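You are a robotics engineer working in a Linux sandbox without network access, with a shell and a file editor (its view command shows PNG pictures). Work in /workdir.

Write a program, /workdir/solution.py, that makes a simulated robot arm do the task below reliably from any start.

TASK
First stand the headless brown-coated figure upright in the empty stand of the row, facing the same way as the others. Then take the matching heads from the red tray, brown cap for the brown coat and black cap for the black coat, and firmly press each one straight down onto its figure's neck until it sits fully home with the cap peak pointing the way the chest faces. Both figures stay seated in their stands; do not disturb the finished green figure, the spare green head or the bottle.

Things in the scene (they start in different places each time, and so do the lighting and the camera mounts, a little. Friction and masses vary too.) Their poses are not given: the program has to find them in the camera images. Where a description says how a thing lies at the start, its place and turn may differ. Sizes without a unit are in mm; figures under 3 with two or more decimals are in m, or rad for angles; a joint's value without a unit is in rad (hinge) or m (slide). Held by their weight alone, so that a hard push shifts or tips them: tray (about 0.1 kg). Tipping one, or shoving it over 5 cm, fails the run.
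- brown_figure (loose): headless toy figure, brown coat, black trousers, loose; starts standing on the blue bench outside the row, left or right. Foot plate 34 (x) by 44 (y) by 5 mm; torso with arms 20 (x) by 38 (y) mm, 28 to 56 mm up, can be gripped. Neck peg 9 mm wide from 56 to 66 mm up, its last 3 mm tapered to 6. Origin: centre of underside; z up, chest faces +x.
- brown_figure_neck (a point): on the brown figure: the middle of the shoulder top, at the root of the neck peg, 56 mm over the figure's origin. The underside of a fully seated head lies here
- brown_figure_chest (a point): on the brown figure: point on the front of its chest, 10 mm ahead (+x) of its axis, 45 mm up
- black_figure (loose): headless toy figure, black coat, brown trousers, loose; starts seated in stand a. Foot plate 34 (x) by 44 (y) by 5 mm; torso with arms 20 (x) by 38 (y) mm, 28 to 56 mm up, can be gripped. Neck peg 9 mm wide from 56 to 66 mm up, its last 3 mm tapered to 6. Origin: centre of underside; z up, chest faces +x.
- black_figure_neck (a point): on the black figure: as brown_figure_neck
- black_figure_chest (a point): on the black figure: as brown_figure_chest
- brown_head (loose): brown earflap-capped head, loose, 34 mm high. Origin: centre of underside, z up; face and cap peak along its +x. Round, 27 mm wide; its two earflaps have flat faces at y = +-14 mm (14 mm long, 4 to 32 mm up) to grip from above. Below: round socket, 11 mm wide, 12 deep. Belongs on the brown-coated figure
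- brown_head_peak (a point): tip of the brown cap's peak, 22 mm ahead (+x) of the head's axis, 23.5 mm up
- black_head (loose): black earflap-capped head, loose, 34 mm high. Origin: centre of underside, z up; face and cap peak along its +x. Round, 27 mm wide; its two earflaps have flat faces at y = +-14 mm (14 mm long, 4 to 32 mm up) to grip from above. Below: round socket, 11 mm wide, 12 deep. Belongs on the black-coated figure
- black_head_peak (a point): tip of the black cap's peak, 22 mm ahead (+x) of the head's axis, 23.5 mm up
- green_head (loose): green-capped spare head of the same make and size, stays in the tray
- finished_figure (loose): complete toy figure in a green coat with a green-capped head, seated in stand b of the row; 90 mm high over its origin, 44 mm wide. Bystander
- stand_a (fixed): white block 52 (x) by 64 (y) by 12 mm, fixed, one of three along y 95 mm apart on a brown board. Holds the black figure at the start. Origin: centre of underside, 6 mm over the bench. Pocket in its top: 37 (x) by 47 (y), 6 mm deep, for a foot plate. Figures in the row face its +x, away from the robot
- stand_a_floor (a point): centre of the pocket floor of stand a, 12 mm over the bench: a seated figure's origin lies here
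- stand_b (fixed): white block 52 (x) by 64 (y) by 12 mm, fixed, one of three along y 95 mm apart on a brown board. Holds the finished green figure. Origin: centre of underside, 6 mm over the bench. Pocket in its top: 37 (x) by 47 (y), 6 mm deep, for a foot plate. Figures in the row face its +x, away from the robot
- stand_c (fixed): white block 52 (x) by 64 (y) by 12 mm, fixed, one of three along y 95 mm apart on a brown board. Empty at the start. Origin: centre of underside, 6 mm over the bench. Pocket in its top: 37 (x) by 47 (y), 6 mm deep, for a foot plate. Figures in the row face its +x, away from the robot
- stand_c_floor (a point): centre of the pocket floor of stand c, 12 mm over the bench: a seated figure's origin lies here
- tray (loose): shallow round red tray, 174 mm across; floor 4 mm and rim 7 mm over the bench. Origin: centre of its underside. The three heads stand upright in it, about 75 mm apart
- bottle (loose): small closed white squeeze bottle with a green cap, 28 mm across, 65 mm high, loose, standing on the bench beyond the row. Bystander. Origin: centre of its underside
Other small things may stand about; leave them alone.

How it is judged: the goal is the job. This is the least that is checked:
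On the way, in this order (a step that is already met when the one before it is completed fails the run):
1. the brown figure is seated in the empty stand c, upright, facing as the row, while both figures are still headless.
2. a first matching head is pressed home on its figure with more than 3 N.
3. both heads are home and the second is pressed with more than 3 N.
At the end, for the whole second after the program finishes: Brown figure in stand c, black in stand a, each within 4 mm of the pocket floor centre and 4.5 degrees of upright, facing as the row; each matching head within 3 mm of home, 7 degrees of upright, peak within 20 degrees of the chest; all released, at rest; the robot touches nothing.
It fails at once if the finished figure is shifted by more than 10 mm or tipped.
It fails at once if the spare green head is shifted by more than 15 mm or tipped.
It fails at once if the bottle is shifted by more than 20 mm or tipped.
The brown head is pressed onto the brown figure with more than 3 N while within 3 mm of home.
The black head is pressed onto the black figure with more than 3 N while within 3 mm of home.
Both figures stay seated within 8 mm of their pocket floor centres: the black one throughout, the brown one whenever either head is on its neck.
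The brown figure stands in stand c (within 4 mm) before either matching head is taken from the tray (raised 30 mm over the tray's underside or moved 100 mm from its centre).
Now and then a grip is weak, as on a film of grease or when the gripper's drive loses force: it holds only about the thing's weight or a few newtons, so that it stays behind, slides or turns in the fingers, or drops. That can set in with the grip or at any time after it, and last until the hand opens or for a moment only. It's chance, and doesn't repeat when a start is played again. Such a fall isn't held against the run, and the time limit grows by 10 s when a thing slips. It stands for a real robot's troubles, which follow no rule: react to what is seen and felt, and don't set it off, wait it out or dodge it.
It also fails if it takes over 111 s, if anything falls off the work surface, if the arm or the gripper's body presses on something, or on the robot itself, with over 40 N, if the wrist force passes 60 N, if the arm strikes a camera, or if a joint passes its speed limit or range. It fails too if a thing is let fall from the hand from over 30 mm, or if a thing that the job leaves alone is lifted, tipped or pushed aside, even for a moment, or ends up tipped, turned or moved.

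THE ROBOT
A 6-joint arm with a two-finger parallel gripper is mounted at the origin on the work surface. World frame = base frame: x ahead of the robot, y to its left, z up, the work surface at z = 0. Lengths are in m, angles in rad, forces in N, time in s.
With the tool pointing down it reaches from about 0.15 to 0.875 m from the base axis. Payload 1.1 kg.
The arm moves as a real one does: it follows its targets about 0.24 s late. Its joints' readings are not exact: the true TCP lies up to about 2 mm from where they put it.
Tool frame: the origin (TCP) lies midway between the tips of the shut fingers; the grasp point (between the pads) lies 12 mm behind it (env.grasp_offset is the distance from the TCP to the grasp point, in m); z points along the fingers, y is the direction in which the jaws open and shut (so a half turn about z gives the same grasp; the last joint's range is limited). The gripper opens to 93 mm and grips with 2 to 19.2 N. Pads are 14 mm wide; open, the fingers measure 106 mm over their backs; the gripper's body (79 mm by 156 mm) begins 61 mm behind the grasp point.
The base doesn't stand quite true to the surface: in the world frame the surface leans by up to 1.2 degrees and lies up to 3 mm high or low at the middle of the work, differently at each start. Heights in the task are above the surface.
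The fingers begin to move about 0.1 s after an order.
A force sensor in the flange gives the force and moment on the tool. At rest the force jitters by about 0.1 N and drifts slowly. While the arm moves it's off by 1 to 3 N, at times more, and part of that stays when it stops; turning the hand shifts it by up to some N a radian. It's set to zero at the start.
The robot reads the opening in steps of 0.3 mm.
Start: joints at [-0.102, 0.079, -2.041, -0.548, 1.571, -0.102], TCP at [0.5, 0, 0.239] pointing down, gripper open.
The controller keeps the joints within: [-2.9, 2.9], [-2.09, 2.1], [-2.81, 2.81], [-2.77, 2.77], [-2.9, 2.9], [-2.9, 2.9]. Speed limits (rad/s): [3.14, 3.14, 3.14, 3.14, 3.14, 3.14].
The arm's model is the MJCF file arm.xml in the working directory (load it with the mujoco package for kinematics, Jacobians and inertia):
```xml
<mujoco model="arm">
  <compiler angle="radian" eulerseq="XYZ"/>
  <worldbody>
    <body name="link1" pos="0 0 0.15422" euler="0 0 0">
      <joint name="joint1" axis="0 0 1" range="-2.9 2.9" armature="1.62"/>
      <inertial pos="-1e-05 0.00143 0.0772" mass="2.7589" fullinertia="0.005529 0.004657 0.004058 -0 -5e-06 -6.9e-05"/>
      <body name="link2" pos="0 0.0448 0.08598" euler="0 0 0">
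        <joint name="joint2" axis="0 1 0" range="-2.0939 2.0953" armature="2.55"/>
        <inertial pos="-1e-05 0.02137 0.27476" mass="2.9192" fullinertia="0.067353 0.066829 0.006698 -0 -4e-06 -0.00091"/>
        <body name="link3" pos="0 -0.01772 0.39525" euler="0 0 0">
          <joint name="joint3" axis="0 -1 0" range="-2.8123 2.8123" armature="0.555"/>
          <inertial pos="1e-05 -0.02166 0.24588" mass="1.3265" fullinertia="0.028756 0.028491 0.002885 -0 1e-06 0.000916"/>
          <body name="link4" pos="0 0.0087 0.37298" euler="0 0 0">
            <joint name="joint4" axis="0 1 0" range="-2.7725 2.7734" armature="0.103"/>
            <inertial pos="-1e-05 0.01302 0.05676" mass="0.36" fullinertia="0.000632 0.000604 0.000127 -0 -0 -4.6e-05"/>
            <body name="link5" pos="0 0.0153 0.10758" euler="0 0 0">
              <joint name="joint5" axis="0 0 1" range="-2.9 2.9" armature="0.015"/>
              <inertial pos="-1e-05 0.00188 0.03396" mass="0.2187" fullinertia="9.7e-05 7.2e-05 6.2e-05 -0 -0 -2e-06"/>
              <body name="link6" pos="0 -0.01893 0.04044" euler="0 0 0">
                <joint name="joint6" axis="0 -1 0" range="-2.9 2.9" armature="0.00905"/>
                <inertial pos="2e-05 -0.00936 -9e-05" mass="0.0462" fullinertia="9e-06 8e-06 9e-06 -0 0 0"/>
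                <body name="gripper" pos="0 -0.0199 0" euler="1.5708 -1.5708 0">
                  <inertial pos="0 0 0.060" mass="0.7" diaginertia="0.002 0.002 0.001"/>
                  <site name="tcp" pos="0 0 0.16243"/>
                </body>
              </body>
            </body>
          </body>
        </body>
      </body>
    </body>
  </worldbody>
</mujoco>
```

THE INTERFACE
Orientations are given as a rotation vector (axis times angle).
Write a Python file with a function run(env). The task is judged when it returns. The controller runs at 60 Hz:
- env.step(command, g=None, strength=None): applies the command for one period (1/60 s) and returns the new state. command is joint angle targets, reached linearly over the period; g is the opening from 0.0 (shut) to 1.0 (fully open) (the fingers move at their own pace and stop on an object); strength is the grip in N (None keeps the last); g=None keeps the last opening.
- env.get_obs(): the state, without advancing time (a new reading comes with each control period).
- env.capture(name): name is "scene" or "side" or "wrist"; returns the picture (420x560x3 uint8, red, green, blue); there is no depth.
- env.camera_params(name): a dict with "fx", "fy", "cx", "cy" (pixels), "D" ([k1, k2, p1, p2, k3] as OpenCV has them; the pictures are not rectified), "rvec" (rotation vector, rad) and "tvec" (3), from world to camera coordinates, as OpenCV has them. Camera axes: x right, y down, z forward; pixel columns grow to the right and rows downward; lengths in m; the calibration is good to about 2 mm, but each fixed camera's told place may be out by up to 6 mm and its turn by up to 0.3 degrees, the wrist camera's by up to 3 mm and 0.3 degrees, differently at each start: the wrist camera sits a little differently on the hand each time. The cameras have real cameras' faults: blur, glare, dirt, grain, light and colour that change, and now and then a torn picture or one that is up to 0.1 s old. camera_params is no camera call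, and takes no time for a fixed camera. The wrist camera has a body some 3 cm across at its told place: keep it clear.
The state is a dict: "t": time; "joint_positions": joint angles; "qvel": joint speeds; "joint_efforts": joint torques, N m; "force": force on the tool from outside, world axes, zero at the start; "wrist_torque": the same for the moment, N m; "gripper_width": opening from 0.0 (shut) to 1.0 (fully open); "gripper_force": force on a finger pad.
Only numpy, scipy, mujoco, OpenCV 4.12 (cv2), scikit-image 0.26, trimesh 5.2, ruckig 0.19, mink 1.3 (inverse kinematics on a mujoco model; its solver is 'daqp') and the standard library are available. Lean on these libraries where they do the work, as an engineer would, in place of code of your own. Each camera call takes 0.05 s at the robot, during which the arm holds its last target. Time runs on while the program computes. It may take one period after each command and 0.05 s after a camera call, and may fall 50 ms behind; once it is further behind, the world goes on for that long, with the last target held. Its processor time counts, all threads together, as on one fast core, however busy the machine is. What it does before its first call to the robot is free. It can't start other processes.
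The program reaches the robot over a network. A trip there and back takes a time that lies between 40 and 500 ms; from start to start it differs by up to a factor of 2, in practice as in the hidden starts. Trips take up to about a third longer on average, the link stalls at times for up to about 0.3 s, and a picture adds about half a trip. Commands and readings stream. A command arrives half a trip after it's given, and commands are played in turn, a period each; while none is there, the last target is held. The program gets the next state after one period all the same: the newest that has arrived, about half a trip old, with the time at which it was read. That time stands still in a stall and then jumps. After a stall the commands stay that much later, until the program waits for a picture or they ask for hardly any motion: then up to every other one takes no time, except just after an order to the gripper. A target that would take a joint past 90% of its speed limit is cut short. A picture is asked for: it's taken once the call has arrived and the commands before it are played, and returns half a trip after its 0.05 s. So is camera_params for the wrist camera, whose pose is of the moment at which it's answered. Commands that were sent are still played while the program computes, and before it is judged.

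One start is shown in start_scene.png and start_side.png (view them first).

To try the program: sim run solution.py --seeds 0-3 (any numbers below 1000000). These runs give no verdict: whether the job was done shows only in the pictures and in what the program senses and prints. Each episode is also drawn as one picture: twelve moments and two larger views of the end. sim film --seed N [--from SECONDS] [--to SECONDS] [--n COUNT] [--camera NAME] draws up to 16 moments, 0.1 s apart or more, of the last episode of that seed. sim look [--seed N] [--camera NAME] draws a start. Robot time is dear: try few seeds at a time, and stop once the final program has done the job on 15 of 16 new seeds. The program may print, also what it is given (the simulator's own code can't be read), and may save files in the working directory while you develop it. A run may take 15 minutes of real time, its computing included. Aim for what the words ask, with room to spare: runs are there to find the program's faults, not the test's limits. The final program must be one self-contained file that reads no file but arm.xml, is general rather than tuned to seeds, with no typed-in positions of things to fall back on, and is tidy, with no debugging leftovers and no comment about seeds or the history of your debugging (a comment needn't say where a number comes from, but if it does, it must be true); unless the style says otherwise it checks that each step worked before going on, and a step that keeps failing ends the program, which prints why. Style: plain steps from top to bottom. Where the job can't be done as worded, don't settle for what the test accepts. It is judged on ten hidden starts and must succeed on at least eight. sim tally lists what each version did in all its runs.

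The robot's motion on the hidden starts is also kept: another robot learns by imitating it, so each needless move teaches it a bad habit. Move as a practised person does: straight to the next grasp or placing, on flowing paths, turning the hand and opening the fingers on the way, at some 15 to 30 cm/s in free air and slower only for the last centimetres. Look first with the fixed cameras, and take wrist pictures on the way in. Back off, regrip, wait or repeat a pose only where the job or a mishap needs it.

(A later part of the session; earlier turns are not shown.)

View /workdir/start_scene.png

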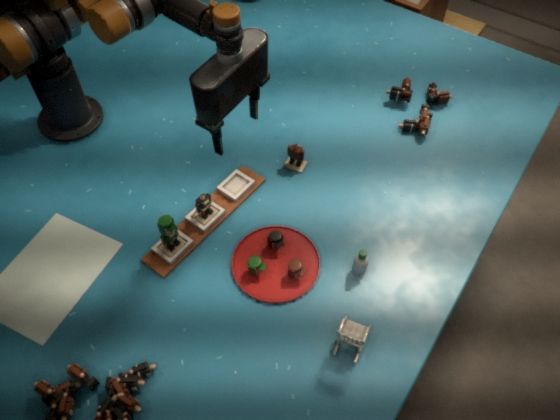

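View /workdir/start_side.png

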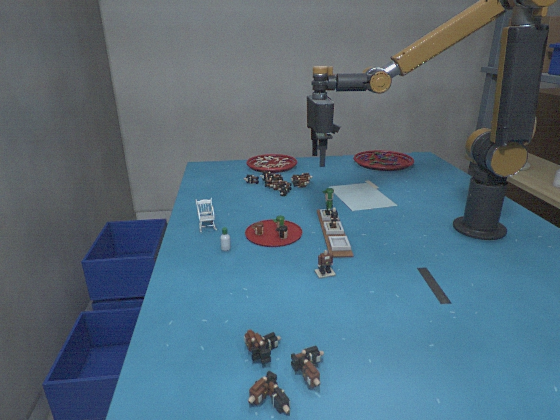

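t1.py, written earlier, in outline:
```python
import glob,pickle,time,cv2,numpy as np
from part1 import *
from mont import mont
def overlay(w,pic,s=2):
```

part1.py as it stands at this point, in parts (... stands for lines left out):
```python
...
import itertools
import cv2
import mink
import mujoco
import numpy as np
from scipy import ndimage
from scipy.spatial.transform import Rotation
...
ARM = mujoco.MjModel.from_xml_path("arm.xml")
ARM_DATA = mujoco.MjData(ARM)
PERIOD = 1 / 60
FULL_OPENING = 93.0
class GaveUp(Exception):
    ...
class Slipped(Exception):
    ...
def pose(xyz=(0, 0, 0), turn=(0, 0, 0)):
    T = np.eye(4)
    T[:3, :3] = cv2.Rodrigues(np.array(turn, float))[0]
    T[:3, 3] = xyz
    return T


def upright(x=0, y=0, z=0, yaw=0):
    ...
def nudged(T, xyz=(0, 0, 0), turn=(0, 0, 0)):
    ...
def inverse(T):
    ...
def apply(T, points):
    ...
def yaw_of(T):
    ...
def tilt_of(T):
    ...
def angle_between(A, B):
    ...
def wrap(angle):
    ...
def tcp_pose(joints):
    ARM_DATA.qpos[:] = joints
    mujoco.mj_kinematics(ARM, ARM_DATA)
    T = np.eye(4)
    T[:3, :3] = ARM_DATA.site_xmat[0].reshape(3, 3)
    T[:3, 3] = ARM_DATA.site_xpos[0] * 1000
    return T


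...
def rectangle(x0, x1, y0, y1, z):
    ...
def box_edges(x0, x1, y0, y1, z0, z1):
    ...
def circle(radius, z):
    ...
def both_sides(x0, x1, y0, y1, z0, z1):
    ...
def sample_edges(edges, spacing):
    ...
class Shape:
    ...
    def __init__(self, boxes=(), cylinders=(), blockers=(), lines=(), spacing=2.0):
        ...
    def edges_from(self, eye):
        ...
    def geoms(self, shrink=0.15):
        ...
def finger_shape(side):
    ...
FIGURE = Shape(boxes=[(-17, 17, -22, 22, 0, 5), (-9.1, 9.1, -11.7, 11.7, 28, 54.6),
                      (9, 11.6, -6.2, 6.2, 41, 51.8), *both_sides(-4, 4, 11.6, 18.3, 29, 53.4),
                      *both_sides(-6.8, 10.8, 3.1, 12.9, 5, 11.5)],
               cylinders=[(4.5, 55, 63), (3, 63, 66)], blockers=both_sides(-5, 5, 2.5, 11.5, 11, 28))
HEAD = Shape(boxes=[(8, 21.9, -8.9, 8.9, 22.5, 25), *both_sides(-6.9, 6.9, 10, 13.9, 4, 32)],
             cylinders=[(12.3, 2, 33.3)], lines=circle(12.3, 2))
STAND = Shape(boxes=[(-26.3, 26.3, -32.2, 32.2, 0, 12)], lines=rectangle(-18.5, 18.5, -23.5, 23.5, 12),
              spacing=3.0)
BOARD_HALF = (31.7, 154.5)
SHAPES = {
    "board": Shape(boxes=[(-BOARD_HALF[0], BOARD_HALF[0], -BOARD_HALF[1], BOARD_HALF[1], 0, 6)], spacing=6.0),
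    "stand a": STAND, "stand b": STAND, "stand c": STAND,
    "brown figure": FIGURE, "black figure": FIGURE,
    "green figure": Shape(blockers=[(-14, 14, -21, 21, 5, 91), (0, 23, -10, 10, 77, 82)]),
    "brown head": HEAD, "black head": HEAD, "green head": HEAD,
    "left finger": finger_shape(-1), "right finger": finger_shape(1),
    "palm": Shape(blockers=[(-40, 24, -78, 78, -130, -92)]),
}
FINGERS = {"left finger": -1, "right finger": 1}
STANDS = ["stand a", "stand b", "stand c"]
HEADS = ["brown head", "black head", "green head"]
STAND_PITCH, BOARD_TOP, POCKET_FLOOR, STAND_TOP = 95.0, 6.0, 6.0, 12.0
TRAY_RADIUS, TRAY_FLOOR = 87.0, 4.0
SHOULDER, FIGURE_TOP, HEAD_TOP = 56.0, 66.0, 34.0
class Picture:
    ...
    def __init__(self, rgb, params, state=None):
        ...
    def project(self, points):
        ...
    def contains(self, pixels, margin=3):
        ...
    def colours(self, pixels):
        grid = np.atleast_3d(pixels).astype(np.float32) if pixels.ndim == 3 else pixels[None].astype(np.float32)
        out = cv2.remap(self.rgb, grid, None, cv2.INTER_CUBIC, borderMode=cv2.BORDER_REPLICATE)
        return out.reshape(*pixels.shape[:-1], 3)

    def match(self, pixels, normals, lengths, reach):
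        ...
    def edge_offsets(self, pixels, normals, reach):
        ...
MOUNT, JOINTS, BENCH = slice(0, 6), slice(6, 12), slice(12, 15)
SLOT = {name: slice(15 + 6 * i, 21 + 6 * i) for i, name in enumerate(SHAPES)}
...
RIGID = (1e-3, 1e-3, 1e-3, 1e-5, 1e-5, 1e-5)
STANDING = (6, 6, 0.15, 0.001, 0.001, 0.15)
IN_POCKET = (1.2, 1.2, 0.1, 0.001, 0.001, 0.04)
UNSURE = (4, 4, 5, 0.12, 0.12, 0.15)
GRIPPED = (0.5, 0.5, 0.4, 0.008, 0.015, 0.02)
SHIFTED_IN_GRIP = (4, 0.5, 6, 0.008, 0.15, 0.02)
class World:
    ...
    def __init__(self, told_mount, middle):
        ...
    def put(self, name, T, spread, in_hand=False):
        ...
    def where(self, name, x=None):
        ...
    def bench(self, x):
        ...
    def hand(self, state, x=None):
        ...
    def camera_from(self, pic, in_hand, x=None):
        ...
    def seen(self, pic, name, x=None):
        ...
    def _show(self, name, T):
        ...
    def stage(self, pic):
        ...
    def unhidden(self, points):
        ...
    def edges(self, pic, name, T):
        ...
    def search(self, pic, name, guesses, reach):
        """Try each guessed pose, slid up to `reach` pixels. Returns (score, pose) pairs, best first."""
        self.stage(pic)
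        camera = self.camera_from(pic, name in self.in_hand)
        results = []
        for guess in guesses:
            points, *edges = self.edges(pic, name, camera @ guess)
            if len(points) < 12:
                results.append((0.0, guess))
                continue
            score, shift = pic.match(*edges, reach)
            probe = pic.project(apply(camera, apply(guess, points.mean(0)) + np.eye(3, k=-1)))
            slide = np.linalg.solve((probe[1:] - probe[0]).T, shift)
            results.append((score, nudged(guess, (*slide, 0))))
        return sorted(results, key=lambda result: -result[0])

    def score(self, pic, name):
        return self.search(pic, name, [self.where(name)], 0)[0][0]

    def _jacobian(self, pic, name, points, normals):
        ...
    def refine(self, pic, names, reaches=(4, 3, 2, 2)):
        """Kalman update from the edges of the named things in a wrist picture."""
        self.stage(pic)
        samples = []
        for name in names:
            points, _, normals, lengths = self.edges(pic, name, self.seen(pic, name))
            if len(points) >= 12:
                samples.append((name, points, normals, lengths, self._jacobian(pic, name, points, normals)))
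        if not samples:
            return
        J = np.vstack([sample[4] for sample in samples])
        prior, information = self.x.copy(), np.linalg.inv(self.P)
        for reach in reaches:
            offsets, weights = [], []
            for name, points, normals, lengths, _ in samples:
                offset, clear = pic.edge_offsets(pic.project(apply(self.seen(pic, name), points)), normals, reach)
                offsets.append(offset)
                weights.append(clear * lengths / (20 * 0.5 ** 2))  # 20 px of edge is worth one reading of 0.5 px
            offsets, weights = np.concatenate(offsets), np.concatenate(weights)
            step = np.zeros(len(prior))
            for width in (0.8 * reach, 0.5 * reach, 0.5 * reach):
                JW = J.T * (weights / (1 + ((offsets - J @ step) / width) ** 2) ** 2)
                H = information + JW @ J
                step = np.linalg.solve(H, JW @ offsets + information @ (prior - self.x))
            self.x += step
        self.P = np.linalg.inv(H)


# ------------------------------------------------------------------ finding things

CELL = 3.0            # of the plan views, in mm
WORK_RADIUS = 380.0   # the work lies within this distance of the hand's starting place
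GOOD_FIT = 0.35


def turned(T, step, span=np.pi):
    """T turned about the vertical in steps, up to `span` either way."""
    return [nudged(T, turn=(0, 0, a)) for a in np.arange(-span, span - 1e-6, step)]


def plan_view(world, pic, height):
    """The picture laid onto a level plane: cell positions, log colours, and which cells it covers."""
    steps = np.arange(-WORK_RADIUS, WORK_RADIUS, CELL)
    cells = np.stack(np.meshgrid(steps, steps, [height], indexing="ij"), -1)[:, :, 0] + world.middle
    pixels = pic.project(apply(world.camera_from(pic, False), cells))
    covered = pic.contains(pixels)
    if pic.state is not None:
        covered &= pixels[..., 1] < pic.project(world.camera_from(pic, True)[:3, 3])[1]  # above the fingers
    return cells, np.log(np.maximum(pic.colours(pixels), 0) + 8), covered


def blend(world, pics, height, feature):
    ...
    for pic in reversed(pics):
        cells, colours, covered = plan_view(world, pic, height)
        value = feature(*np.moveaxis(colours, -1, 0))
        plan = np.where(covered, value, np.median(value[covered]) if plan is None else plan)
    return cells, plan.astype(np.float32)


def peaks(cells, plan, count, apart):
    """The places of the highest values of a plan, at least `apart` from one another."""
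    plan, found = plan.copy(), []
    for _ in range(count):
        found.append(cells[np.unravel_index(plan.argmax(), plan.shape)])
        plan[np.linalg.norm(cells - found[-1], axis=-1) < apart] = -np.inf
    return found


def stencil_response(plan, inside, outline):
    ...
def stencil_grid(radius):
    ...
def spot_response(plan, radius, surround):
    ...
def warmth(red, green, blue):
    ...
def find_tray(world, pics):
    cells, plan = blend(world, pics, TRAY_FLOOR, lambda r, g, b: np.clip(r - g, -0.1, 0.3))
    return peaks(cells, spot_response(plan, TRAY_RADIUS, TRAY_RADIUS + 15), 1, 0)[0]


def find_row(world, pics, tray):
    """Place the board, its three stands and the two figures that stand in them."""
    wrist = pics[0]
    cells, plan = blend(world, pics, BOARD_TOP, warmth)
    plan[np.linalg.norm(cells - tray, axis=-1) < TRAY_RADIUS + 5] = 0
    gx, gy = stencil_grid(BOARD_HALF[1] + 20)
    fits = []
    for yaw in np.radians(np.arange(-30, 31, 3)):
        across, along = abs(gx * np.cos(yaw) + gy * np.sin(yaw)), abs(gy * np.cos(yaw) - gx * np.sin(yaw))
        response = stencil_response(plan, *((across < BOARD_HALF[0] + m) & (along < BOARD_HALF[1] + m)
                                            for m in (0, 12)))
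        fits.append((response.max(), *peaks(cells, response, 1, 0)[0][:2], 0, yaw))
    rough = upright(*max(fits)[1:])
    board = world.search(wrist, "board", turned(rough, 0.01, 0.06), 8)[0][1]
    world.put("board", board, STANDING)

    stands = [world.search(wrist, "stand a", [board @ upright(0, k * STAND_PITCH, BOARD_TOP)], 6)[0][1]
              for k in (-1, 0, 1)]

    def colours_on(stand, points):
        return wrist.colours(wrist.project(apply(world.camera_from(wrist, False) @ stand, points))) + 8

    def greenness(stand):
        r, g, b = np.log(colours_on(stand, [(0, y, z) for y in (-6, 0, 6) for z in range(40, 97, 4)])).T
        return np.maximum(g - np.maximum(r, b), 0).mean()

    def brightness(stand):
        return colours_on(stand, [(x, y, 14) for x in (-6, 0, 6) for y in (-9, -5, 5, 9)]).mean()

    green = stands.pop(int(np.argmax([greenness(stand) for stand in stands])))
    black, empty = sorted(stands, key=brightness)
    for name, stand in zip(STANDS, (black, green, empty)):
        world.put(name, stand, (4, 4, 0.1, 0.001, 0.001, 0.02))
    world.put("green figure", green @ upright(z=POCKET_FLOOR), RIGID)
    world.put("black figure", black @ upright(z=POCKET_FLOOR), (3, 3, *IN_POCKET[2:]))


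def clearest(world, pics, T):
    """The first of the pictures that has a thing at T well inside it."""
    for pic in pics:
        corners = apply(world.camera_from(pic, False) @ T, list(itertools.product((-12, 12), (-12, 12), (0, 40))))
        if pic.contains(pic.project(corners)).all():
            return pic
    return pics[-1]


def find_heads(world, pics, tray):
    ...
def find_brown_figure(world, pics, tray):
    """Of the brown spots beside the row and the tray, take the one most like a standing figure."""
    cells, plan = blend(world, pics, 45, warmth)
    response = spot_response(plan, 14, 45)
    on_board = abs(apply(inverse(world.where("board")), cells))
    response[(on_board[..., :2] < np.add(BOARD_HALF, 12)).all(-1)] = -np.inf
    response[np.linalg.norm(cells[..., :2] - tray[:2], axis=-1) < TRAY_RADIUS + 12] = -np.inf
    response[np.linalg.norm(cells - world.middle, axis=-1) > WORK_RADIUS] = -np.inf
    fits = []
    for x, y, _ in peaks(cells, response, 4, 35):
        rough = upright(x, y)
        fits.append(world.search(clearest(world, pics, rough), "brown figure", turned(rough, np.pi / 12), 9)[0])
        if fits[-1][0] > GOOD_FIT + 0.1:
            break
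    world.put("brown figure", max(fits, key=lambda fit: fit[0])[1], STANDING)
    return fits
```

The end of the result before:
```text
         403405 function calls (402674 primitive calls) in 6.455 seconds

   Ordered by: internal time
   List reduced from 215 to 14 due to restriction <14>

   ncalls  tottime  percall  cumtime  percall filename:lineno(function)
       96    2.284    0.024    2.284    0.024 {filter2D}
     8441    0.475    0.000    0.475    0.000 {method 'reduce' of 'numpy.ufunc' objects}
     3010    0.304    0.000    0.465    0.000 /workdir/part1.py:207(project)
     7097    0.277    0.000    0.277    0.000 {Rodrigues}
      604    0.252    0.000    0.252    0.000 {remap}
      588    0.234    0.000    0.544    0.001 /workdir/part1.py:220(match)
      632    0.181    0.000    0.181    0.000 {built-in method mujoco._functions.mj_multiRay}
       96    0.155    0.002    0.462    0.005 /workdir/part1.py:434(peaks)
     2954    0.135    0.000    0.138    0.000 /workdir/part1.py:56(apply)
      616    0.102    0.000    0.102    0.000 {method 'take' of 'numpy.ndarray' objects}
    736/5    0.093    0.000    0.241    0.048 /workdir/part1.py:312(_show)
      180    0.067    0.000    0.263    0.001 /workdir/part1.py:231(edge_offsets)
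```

```bash
cd /workdir; python - <<'E'
s=open('part1.py').read()
s=s.replace("CELL = 3.0 ","CELL = 4.0 ").replace("np.arange(-30, 31, 3)","np.arange(-24, 25, 4)").replace("(17, 17)","(13, 13)")
s=s.replace("fits.append((response.max(), *peaks(cells, response, 1, 0)[0][:2], 0, yaw))","fits.append((response.max(), *peak(cells, response)[:2], 0, yaw))")
s=s.replace("peaks(cells, spot_response(plan, TRAY_RADIUS, TRAY_RADIUS + 15), 1, 0)[0]","peak(cells, spot_response(plan, TRAY_RADIUS, TRAY_RADIUS + 15))")
s=s.replace("def peaks(","def peak(cells, plan):\n    return cells[np.unravel_index(plan.argmax(), plan.shape)]\n\n\ndef peaks(").replace("found.append(cells[np.unravel_index(plan.argmax(), plan.shape)])","found.append(peak(cells, plan))")
s=s.replace("""    covered = pic.contains(pixels)
    if pic.state is not None:
        covered &= pixels[..., 1] < pic.project(world.camera_from(pic, True)[:3, 3])[1]  # above the fingers
    return cells, np.log(np.maximum(pic.colours(pixels), 0) + 8), covered""","""    return cells, np.log(pic.colours(pixels) + 8), in_view(world, pic, pixels)""")
s=s.replace('''def plan_view(''','''def in_view(world, pic, pixels):
    """Which pixels lie in the picture and, in a wrist picture, clear of the fingers."""
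    if pic.state is None:
        return pic.contains(pixels)
    return pic.contains(pixels) & (pixels[..., 1] < pic.project(world.camera_from(pic, True)[:3, 3])[1])


def plan_view(''')
s=s.replace("if pic.contains(pic.project(corners)).all():","if in_view(world, pic, pic.project(corners)).all():")
s=s.replace("""        grid = np.atleast_3d(pixels).astype(np.float32) if pixels.ndim == 3 else pixels[None].astype(np.float32)
        out = cv2.remap(self.rgb, grid, None, cv2.INTER_CUBIC,""","""        grid = pixels.reshape(len(pixels), -1, 2).astype(np.float32)
        out = cv2.remap(self.rgb, grid, None, cv2.INTER_LINEAR,""")
s=s.replace("""    cells, plan = blend(world, pics, 45, warmth)
    response = spot_response(plan, 14, 45)
""","""    responses = []
    for pic in pics:
        cells, colours, covered = plan_view(world, pic, 40)
        spots = spot_response(warmth(*np.moveaxis(colours, -1, 0)), 14, 45)
        responses.append(np.where(covered, ndimage.maximum_filter(spots, 3) + 0.1 * spots, np.nan))
    response = np.nan_to_num(np.fmin(*responses), nan=-1)
""")
s=s.replace("""        return self.search(pic, name, [self.where(name)], 0)[0][0]""","""        self.stage(pic)
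        return pic.match(*self.edges(pic, name, self.seen(pic, name))[1:], 0)[0]""")
s=s.replace('''    T = np.eye(4)
    T[:3, :3] = cv2.Rodrigues(np.array(turn, float))[0]
    T[:3, 3] = xyz''','''    T = np.eye(4)
    T[:3, :3] = cv2.Rodrigues(np.array(turn, float))[0]
    T[:3, 3] = xyz''')
s+='''

SHIRT = np.array([(11.6, y, z) for y in (-4, -2, 0, 2, 4) for z in (43, 45, 47, 49, 51)])
COAT = np.array([(0, y, 55) for y in (-9, -7, 7, 9)])


def chest_evidence(world, pic, name="brown figure"):
    T = world.where(name)
    options = [T, T @ upright(yaw=np.pi)]
    fits = [world.search(pic, name, [o], 2 if pic.state is not None else 6)[0] for o in options]
    out = []
    for score, T in fits:
        C = world.camera_from(pic, False) @ T
        eye = inverse(C)[:3, 3] - (11, 0, 47)
        rgb = pic.colours(pic.project(apply(C, SHIRT))).mean(0)
        out.append((score, eye[0] / np.linalg.norm(eye), rgb))
    return out
'''
open('part1.py','w').write(s)
E
OMP_NUM_THREADS=1 python t1.py | cut -c1-4,60-; cat > t2.py <<'E'
from t1 import *
ims=[]
for i,f in enumerate(sorted(glob.glob('data/st_*'))):
    w,pics,f,names,t=start(pickle.load(open(f,'rb')));row=[];s='%d %4d'%(i,np.degrees(yaw_of(w.where('brown figure'))))
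    for p in pics:
        e=chest_evidence(w,p);k=int(e[1][1]>e[0][1]);s+=' | ds %5.2f %s %.2f %s'%(e[0][0]-e[1][0],'FB'[k],e[k][1],e[k][2].round())
        T=w.search(p,'brown figure',[w.where('brown figure')],6)[0][1];C=w.camera_from(p,False)@T;u=p.project(apply(C,[0,0,35]));r=30 if p.state else 20
        im=cv2.resize(cv2.getRectSubPix(p.rgb[:,:,::-1].astype(np.uint8),(2*r,2*r),tuple(u)),(200,200),interpolation=cv2.INTER_CUBIC)
        a=(p.project(apply(C,[[0,0,56],[25,0,56]]))-u)*100/r+100;cv2.arrowedLine(im,tuple(a[0].astype(int)),tuple(a[1].astype(int)),(0,255,255));cv2.putText(im,str(i),(2,15),0,.5,(0,0,255),2);row.append(im)
    print(s);ims.append(np.hstack(row))
cv2.imwrite('z.png',mont(ims,3))
E
OMP_NUM_THREADS=1 python t2.py
```

View /workdir/z.png

```text
2 [-[0.87 0.88 0.92 0.78 0.8  0.87 0.4  0.58 0.5  0.57 0.6 ] [0.17 0.4  0.21 0.25] 3.9
3 [-7] [0.67 0.73 0.91 0.8  0.8  0.83 0.44 0.6  0.51 0.59 0.62] [0.16 0.48] 4.3
4 [-[0.87 0.89 0.91 0.77 0.79 0.86 0.42 0.58 0.6  0.59 0.61] [0.28 0.17 0.56] 4.5
5 [-9] [0.88 0.85 0.91 0.76 0.79 0.82 0.37 0.6  0.56 0.52 0.  ] [0.18 0.61] 4.0
6 [-[0.88 0.88 0.84 0.76 0.73 0.81 0.4  0.49 0.44 0.58 0.57] [0.17 0.23 0.21 0.46] 6.6
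7 [ 88 0.89 0.91 0.8  0.83 0.88 0.43 0.61 0.58 0.53 0.68] [0.22 0.19 0.21 0.56] 3.9
8 [-3] [0.87 0.89 0.88 0.77 0.81 0.77 0.46 0.61 0.46 0.57 0.6 ] [0.16 0.21 0.52] 4.4
9 [ 7] [0.89 0.88 0.89 0.76 0.8  0.88 0.44 0.56 0.53 0.61 0.63] [0.22 0.52] 4.1
10 [ [0.88 0.89 0.9  0.8  0.82 0.81 0.47 0.63 0.48 0.58 0.6 ] [0.22 0.56] 4.2
11 [76] [0.86 0.89 0.87 0.76 0.75 0.81 0.38 0.59 0.52 0.56 0.68] [0.23 0.18 0.52] 5.0
12 [ [0.87 0.88 0.9  0.79 0.82 0.86 0.41 0.57 0.47 0.51 0.6 ] [0.48] 4.8
13 [75] [0.88 0.89 0.93 0.8  0.84 0.85 0.4  0.6  0.34 0.67 0.66] [0.19 0.56] 4.1
14 [14] [0.85 0.88 0.9  0.77 0.84 0.82 0.38 0.54 0.51 0.5  0.62] [0.17 0.33 0.29 0.2 ] 5.3
15 [ [0.88 0.89 0.91 0.84 0.78 0.87 0.4  0.58 0.5  0.56 0.61] [0.54] 4.1
16 [ 6.32] [0.88 0.89 0.9  0.77 0.84 0.84 0.35 0.56 0.55 0.54 0.62] [0.19 0.44 0.15 0.25] 5.2
17 [ [0.88 0.89 0.91 0.83 0.77 0.81 0.44 0.59 0.54 0.52 0.61] [0.21 0.57] 4.1
18 [39] [0.88 0.86 0.85 0.78 0.77 0.86 0.41 0.56 0.22 0.49 0.  ] [0.17 0.18 0.49] 4.0
19 [72] [0.86 0.89 0.83 0.8  0.74 0.77 0.4  0.63 0.51 0.56 0.61] [0.22 0.4  0.2  0.23] 4.2
20 [36] [0.86 0.88 0.9  0.78 0.81 0.8  0.37 0.5  0.53 0.63 0.57] [0.2  0.23 0.49] 4.8
21 [57] [0.87 0.88 0.92 0.83 0.79 0.87 0.42 0.63 0.12 0.62 0.62] [0.22 0.54] 3.8
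22 [17] [0.87 0.89 0.91 0.83 0.84 0.88 0.41 0.59 0.4  0.52 0.61] [0.18 0.21 0.56] 3.9
23 [71] [0.89 0.89 0.93 0.77 0.8  0.79 0.44 0.6  0.61 0.6  0.67] [0.17 0.45] 3.9
24 [ [0.72 0.74 0.95 0.74 0.79 0.76 0.44 0.   0.63 0.65 0.68] [0.21 0.22 0.21 0.22] 4.1
25 [ [0.86 0.89 0.91 0.79 0.82 0.86 0.4  0.05 0.52 0.43 0.62] [0.22 0.19 0.46] 4.0
[0.0.57 -0.71] [1.01 1.07 1.61 0.6  1.39 1.78]
0   22 | ds  0.03 B 0.00 [83. 80. 72.] | ds  0.01 F 0.07 [100. 111. 106.] | ds -0.02 F 0.38 [113. 130. 131.]
1    0 | ds  0.06 B 0.07 [139. 134. 121.] | ds  0.03 F 0.24 [70. 71. 68.] | ds  0.09 F 0.07 [169. 210. 216.]
2   30 | ds  0.05 B 0.26 [87. 87. 85.] | ds  0.05 B 0.05 [79. 92. 92.] | ds  0.01 F 0.51 [75. 76. 68.]
3 -149 | ds  0.03 B 0.06 [160. 157. 145.] | ds  0.01 B 0.03 [ 79. 102. 101.] | ds  0.02 B 0.56 [102.  76.  65.]
4   46 | ds  0.05 B 0.08 [162. 163. 152.] | ds  0.07 B 0.17 [76. 84. 82.] | ds  0.00 F 0.74 [77. 84. 80.]
5    3 | ds  0.08 B 0.10 [ 72. 111. 126.] | ds -0.00 F 0.17 [85. 85. 81.] | ds  0.01 F 0.11 [141. 190. 199.]
6   18 | ds  0.04 F 0.07 [97. 93. 86.] | ds  0.03 F 0.18 [85. 87. 78.] | ds  0.01 F 0.40 [56. 74. 84.]
7  -34 | ds  0.02 F 0.34 [72. 79. 80.] | ds -0.02 F 0.61 [82. 75. 64.] | ds  0.03 B 0.30 [68. 67. 70.]
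8   40 | ds  0.07 F 0.03 [110. 103.  98.] | ds  0.03 B 0.06 [ 97. 103.  97.] | ds  0.01 F 0.64 [68. 72. 70.]
9 -123 | ds  0.05 F 0.15 [125. 126. 119.] | ds -0.01 F 0.27 [90. 90. 84.] | ds  0.03 B 0.78 [76. 75. 73.]
10   19 | ds  0.02 B -0.00 [154. 155. 142.] | ds -0.01 F 0.11 [82. 76. 64.] | ds -0.04 F 0.32 [68. 89. 98.]
11  117 | ds  0.04 F 0.01 [152. 149. 137.] | ds  0.01 B 0.57 [36. 28. 24.] | ds -0.05 F 0.76 [107. 105.  98.]
12  175 | ds  0.05 F 0.28 [72. 84. 96.] | ds  0.04 B 0.25 [96. 72. 55.] | ds  0.05 F 0.06 [142. 191. 203.]
13  -16 | ds  0.06 F -0.02 [177. 186. 192.] | ds  0.01 F 0.40 [77. 66. 54.] | ds  0.04 B 0.15 [58. 80. 88.]
14   98 | ds  0.03 F 0.19 [85. 87. 84.] | ds  0.06 B 0.47 [78. 58. 52.] | ds -0.03 F 0.86 [67. 76. 74.]
15 -123 | ds  0.06 B 0.52 [67. 53. 42.] | ds  0.06 F 0.04 [124. 115.  98.] | ds  0.02 B 0.84 [90. 66. 61.]
16 -146 | ds  0.03 F 0.22 [79. 80. 82.] | ds -0.01 F 0.09 [55. 70. 65.] | ds  0.05 B 0.51 [86. 85. 88.]
17   53 | ds  0.04 F 0.03 [77. 75. 69.] | ds  0.05 B 0.19 [83. 82. 76.] | ds -0.02 F 0.77 [65. 66. 64.]
18 -134 | ds  0.01 F 0.39 [74. 72. 74.] | ds  0.03 F 0.25 [89. 92. 84.] | ds  0.02 B 0.66 [65. 59. 58.]
19  -55 | ds  0.06 B 0.26 [57. 60. 59.] | ds -0.04 F 0.50 [57. 52. 45.] | ds  0.00 B 0.69 [58. 60. 56.]
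20   28 | ds  0.07 F 0.02 [ 81. 103. 118.] | ds -0.02 F 0.07 [135. 117.  98.] | ds -0.01 F 0.45 [108. 113. 119.]
21    9 | ds  0.01 B 0.01 [217. 213. 199.] | ds  0.00 F 0.21 [73. 79. 61.] | ds  0.00 F 0.20 [144. 170. 183.]
22  105 | ds  0.00 F 0.37 [218.  97.  98.] | ds  0.04 B 0.44 [145. 130. 118.] | ds -0.01 F 0.89 [144. 150. 148.]
23 -176 | ds  0.00 F 0.30 [73. 77. 73.] | ds  0.04 B 0.16 [66. 70. 72.] | ds  0.06 B 0.07 [ 74.  99. 110.]
```

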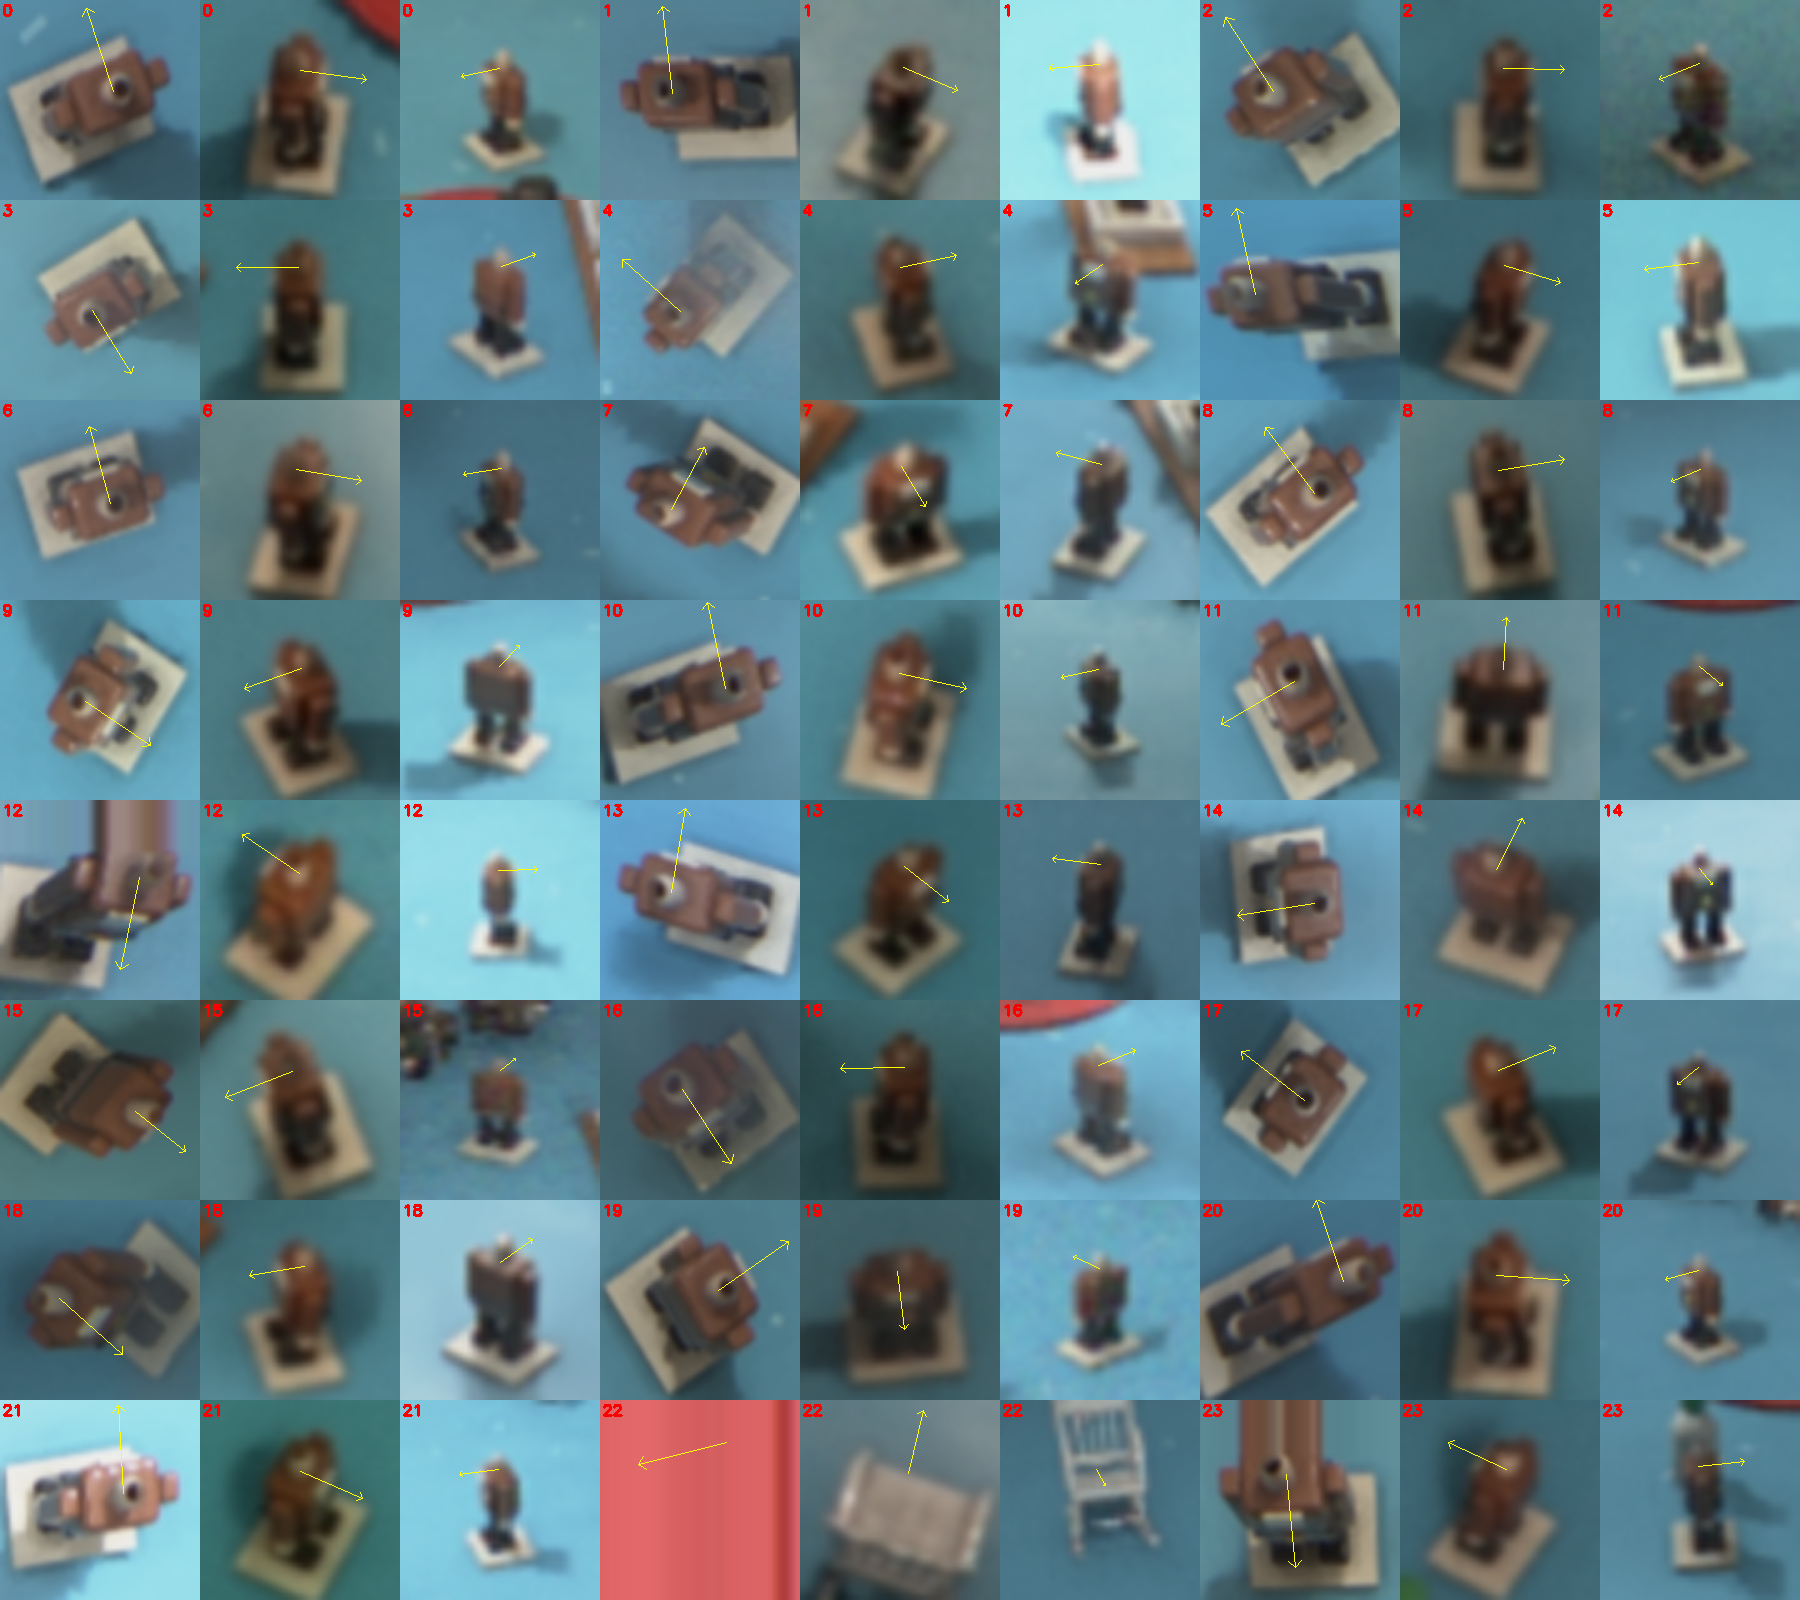

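```bash
cd /workdir; python - <<'E'
s=open('part1.py').read()
s=s[:s.index("\n\nSHIRT =")]
s=s.replace("""        spots = spot_response(warmth(*np.moveaxis(colours, -1, 0)), 14, 45)
        responses.append(np.where(covered, ndimage.maximum_filter(spots, 3) + 0.1 * spots, np.nan))
    response = np.nan_to_num(np.fmin(*responses), nan=-1)
""","""        red, _, blue = np.moveaxis(colours, -1, 0)
        spots = spot_response(np.clip(red - blue, -0.4, 0.3) - 0.5 * blue, 14, 45)
        responses.append(np.where(covered, np.clip(spots, 1e-3, 0.8), 0.08))
    response = cv2.blur(np.prod(responses, axis=0), (3, 3))
""").replace("peaks(cells, response, 4, 35)","peaks(cells, response, 6, 35)").replace("GOOD_FIT + 0.1","GOOD_FIT + 0.05").replace("turned(rough, np.pi / 12), 9)","turned(rough, np.pi / 15), 9)")
open('part1.py','w').write(s)
E
OMP_NUM_THREADS=1 python t1.py | cut -c1-4,60-; cat > t3.py <<'E'
from t1 import *
fs=sorted(glob.glob('data/st_*'));ims=[]
for i in (1,22,2):
    w,pics,f,names,t=start(pickle.load(open(fs[i],'rb')));ims.append(overlay(w,pics[0],3)[740:]);print(w.x[:6])
cv2.imwrite('z.png',mont(ims,1))
E
python t3.py
```

View /workdir/z.png

```text
2 [-[0.87 0.88 0.92 0.78 0.8  0.88 0.41 0.58 0.5  0.57 0.6 ] [0.53] 3.9
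3 [-8] [0.67 0.73 0.91 0.8  0.79 0.83 0.44 0.59 0.51 0.59 0.62] [0.56] 4.3
4 [-[0.87 0.89 0.91 0.76 0.79 0.86 0.41 0.58 0.59 0.59 0.61] [0.48] 4.5
5 [-6] [0.88 0.85 0.91 0.77 0.79 0.82 0.38 0.59 0.56 0.53 0.  ] [0.49] 4.0
6 [-[0.88 0.88 0.85 0.75 0.73 0.81 0.4  0.49 0.45 0.58 0.57] [0.46] 6.6
7 [ 88 0.89 0.91 0.8  0.84 0.88 0.43 0.61 0.58 0.53 0.68] [0.57] 3.9
8 [-9] [0.87 0.89 0.88 0.77 0.81 0.77 0.46 0.61 0.46 0.57 0.6 ] [0.49] 4.4
9 [  ] [0.89 0.88 0.89 0.76 0.8  0.88 0.44 0.56 0.53 0.61 0.63] [0.55] 4.1
10 [ [0.88 0.89 0.89 0.8  0.82 0.81 0.46 0.63 0.49 0.57 0.6 ] [0.54] 4.2
11 [97] [0.86 0.89 0.87 0.76 0.75 0.81 0.38 0.59 0.52 0.56 0.68] [0.5] 5.0
12 [ [0.87 0.88 0.9  0.79 0.82 0.86 0.41 0.57 0.47 0.51 0.6 ] [0.45] 4.8
13 [68] [0.88 0.89 0.93 0.81 0.84 0.85 0.4  0.6  0.34 0.67 0.66] [0.59] 4.1
14 [39] [0.85 0.88 0.9  0.77 0.84 0.82 0.36 0.41 0.51 0.5  0.62] [0.42] 5.3
15 [ [0.88 0.89 0.91 0.84 0.78 0.87 0.4  0.61 0.5  0.56 0.62] [0.52] 4.1
16 [ 5.56] [0.88 0.89 0.9  0.77 0.84 0.84 0.35 0.57 0.55 0.54 0.63] [0.54] 5.2
17 [ [0.88 0.89 0.91 0.83 0.77 0.81 0.44 0.6  0.54 0.52 0.61] [0.57] 4.1
18 [24] [0.88 0.86 0.85 0.78 0.76 0.86 0.41 0.56 0.22 0.49 0.  ] [0.5] 4.0
19 [46] [0.86 0.89 0.84 0.8  0.74 0.77 0.41 0.62 0.51 0.56 0.61] [0.47] 4.2
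20 [95] [0.86 0.88 0.9  0.78 0.81 0.8  0.37 0.49 0.54 0.62 0.57] [0.48] 4.8
21 [57] [0.87 0.88 0.92 0.83 0.79 0.87 0.42 0.63 0.12 0.62 0.62] [0.54] 3.8
22 [  ] [0.87 0.89 0.91 0.83 0.84 0.88 0.41 0.59 0.4  0.52 0.61] [0.56] 3.9
23 [27] [0.89 0.89 0.93 0.77 0.79 0.78 0.45 0.6  0.61 0.6  0.67] [0.51] 3.9
24 [ [0.72 0.74 0.95 0.75 0.8  0.77 0.43 0.56 0.63 0.64 0.68] [0.56] 4.1
25 [ [0.86 0.89 0.91 0.79 0.82 0.85 0.4  0.18 0.52 0.43 0.63] [0.44] 4.0
[0.0.56 -0.7 ] [1.   1.07 1.61 0.61 1.4  1.78]
[-0.56  1.83  3.12  0.   -0.   -0.  ]
[ 2.02  1.85  3.81 -0.    0.    0.  ]
[-0.04  2.45 -3.06  0.    0.    0.  ]
```

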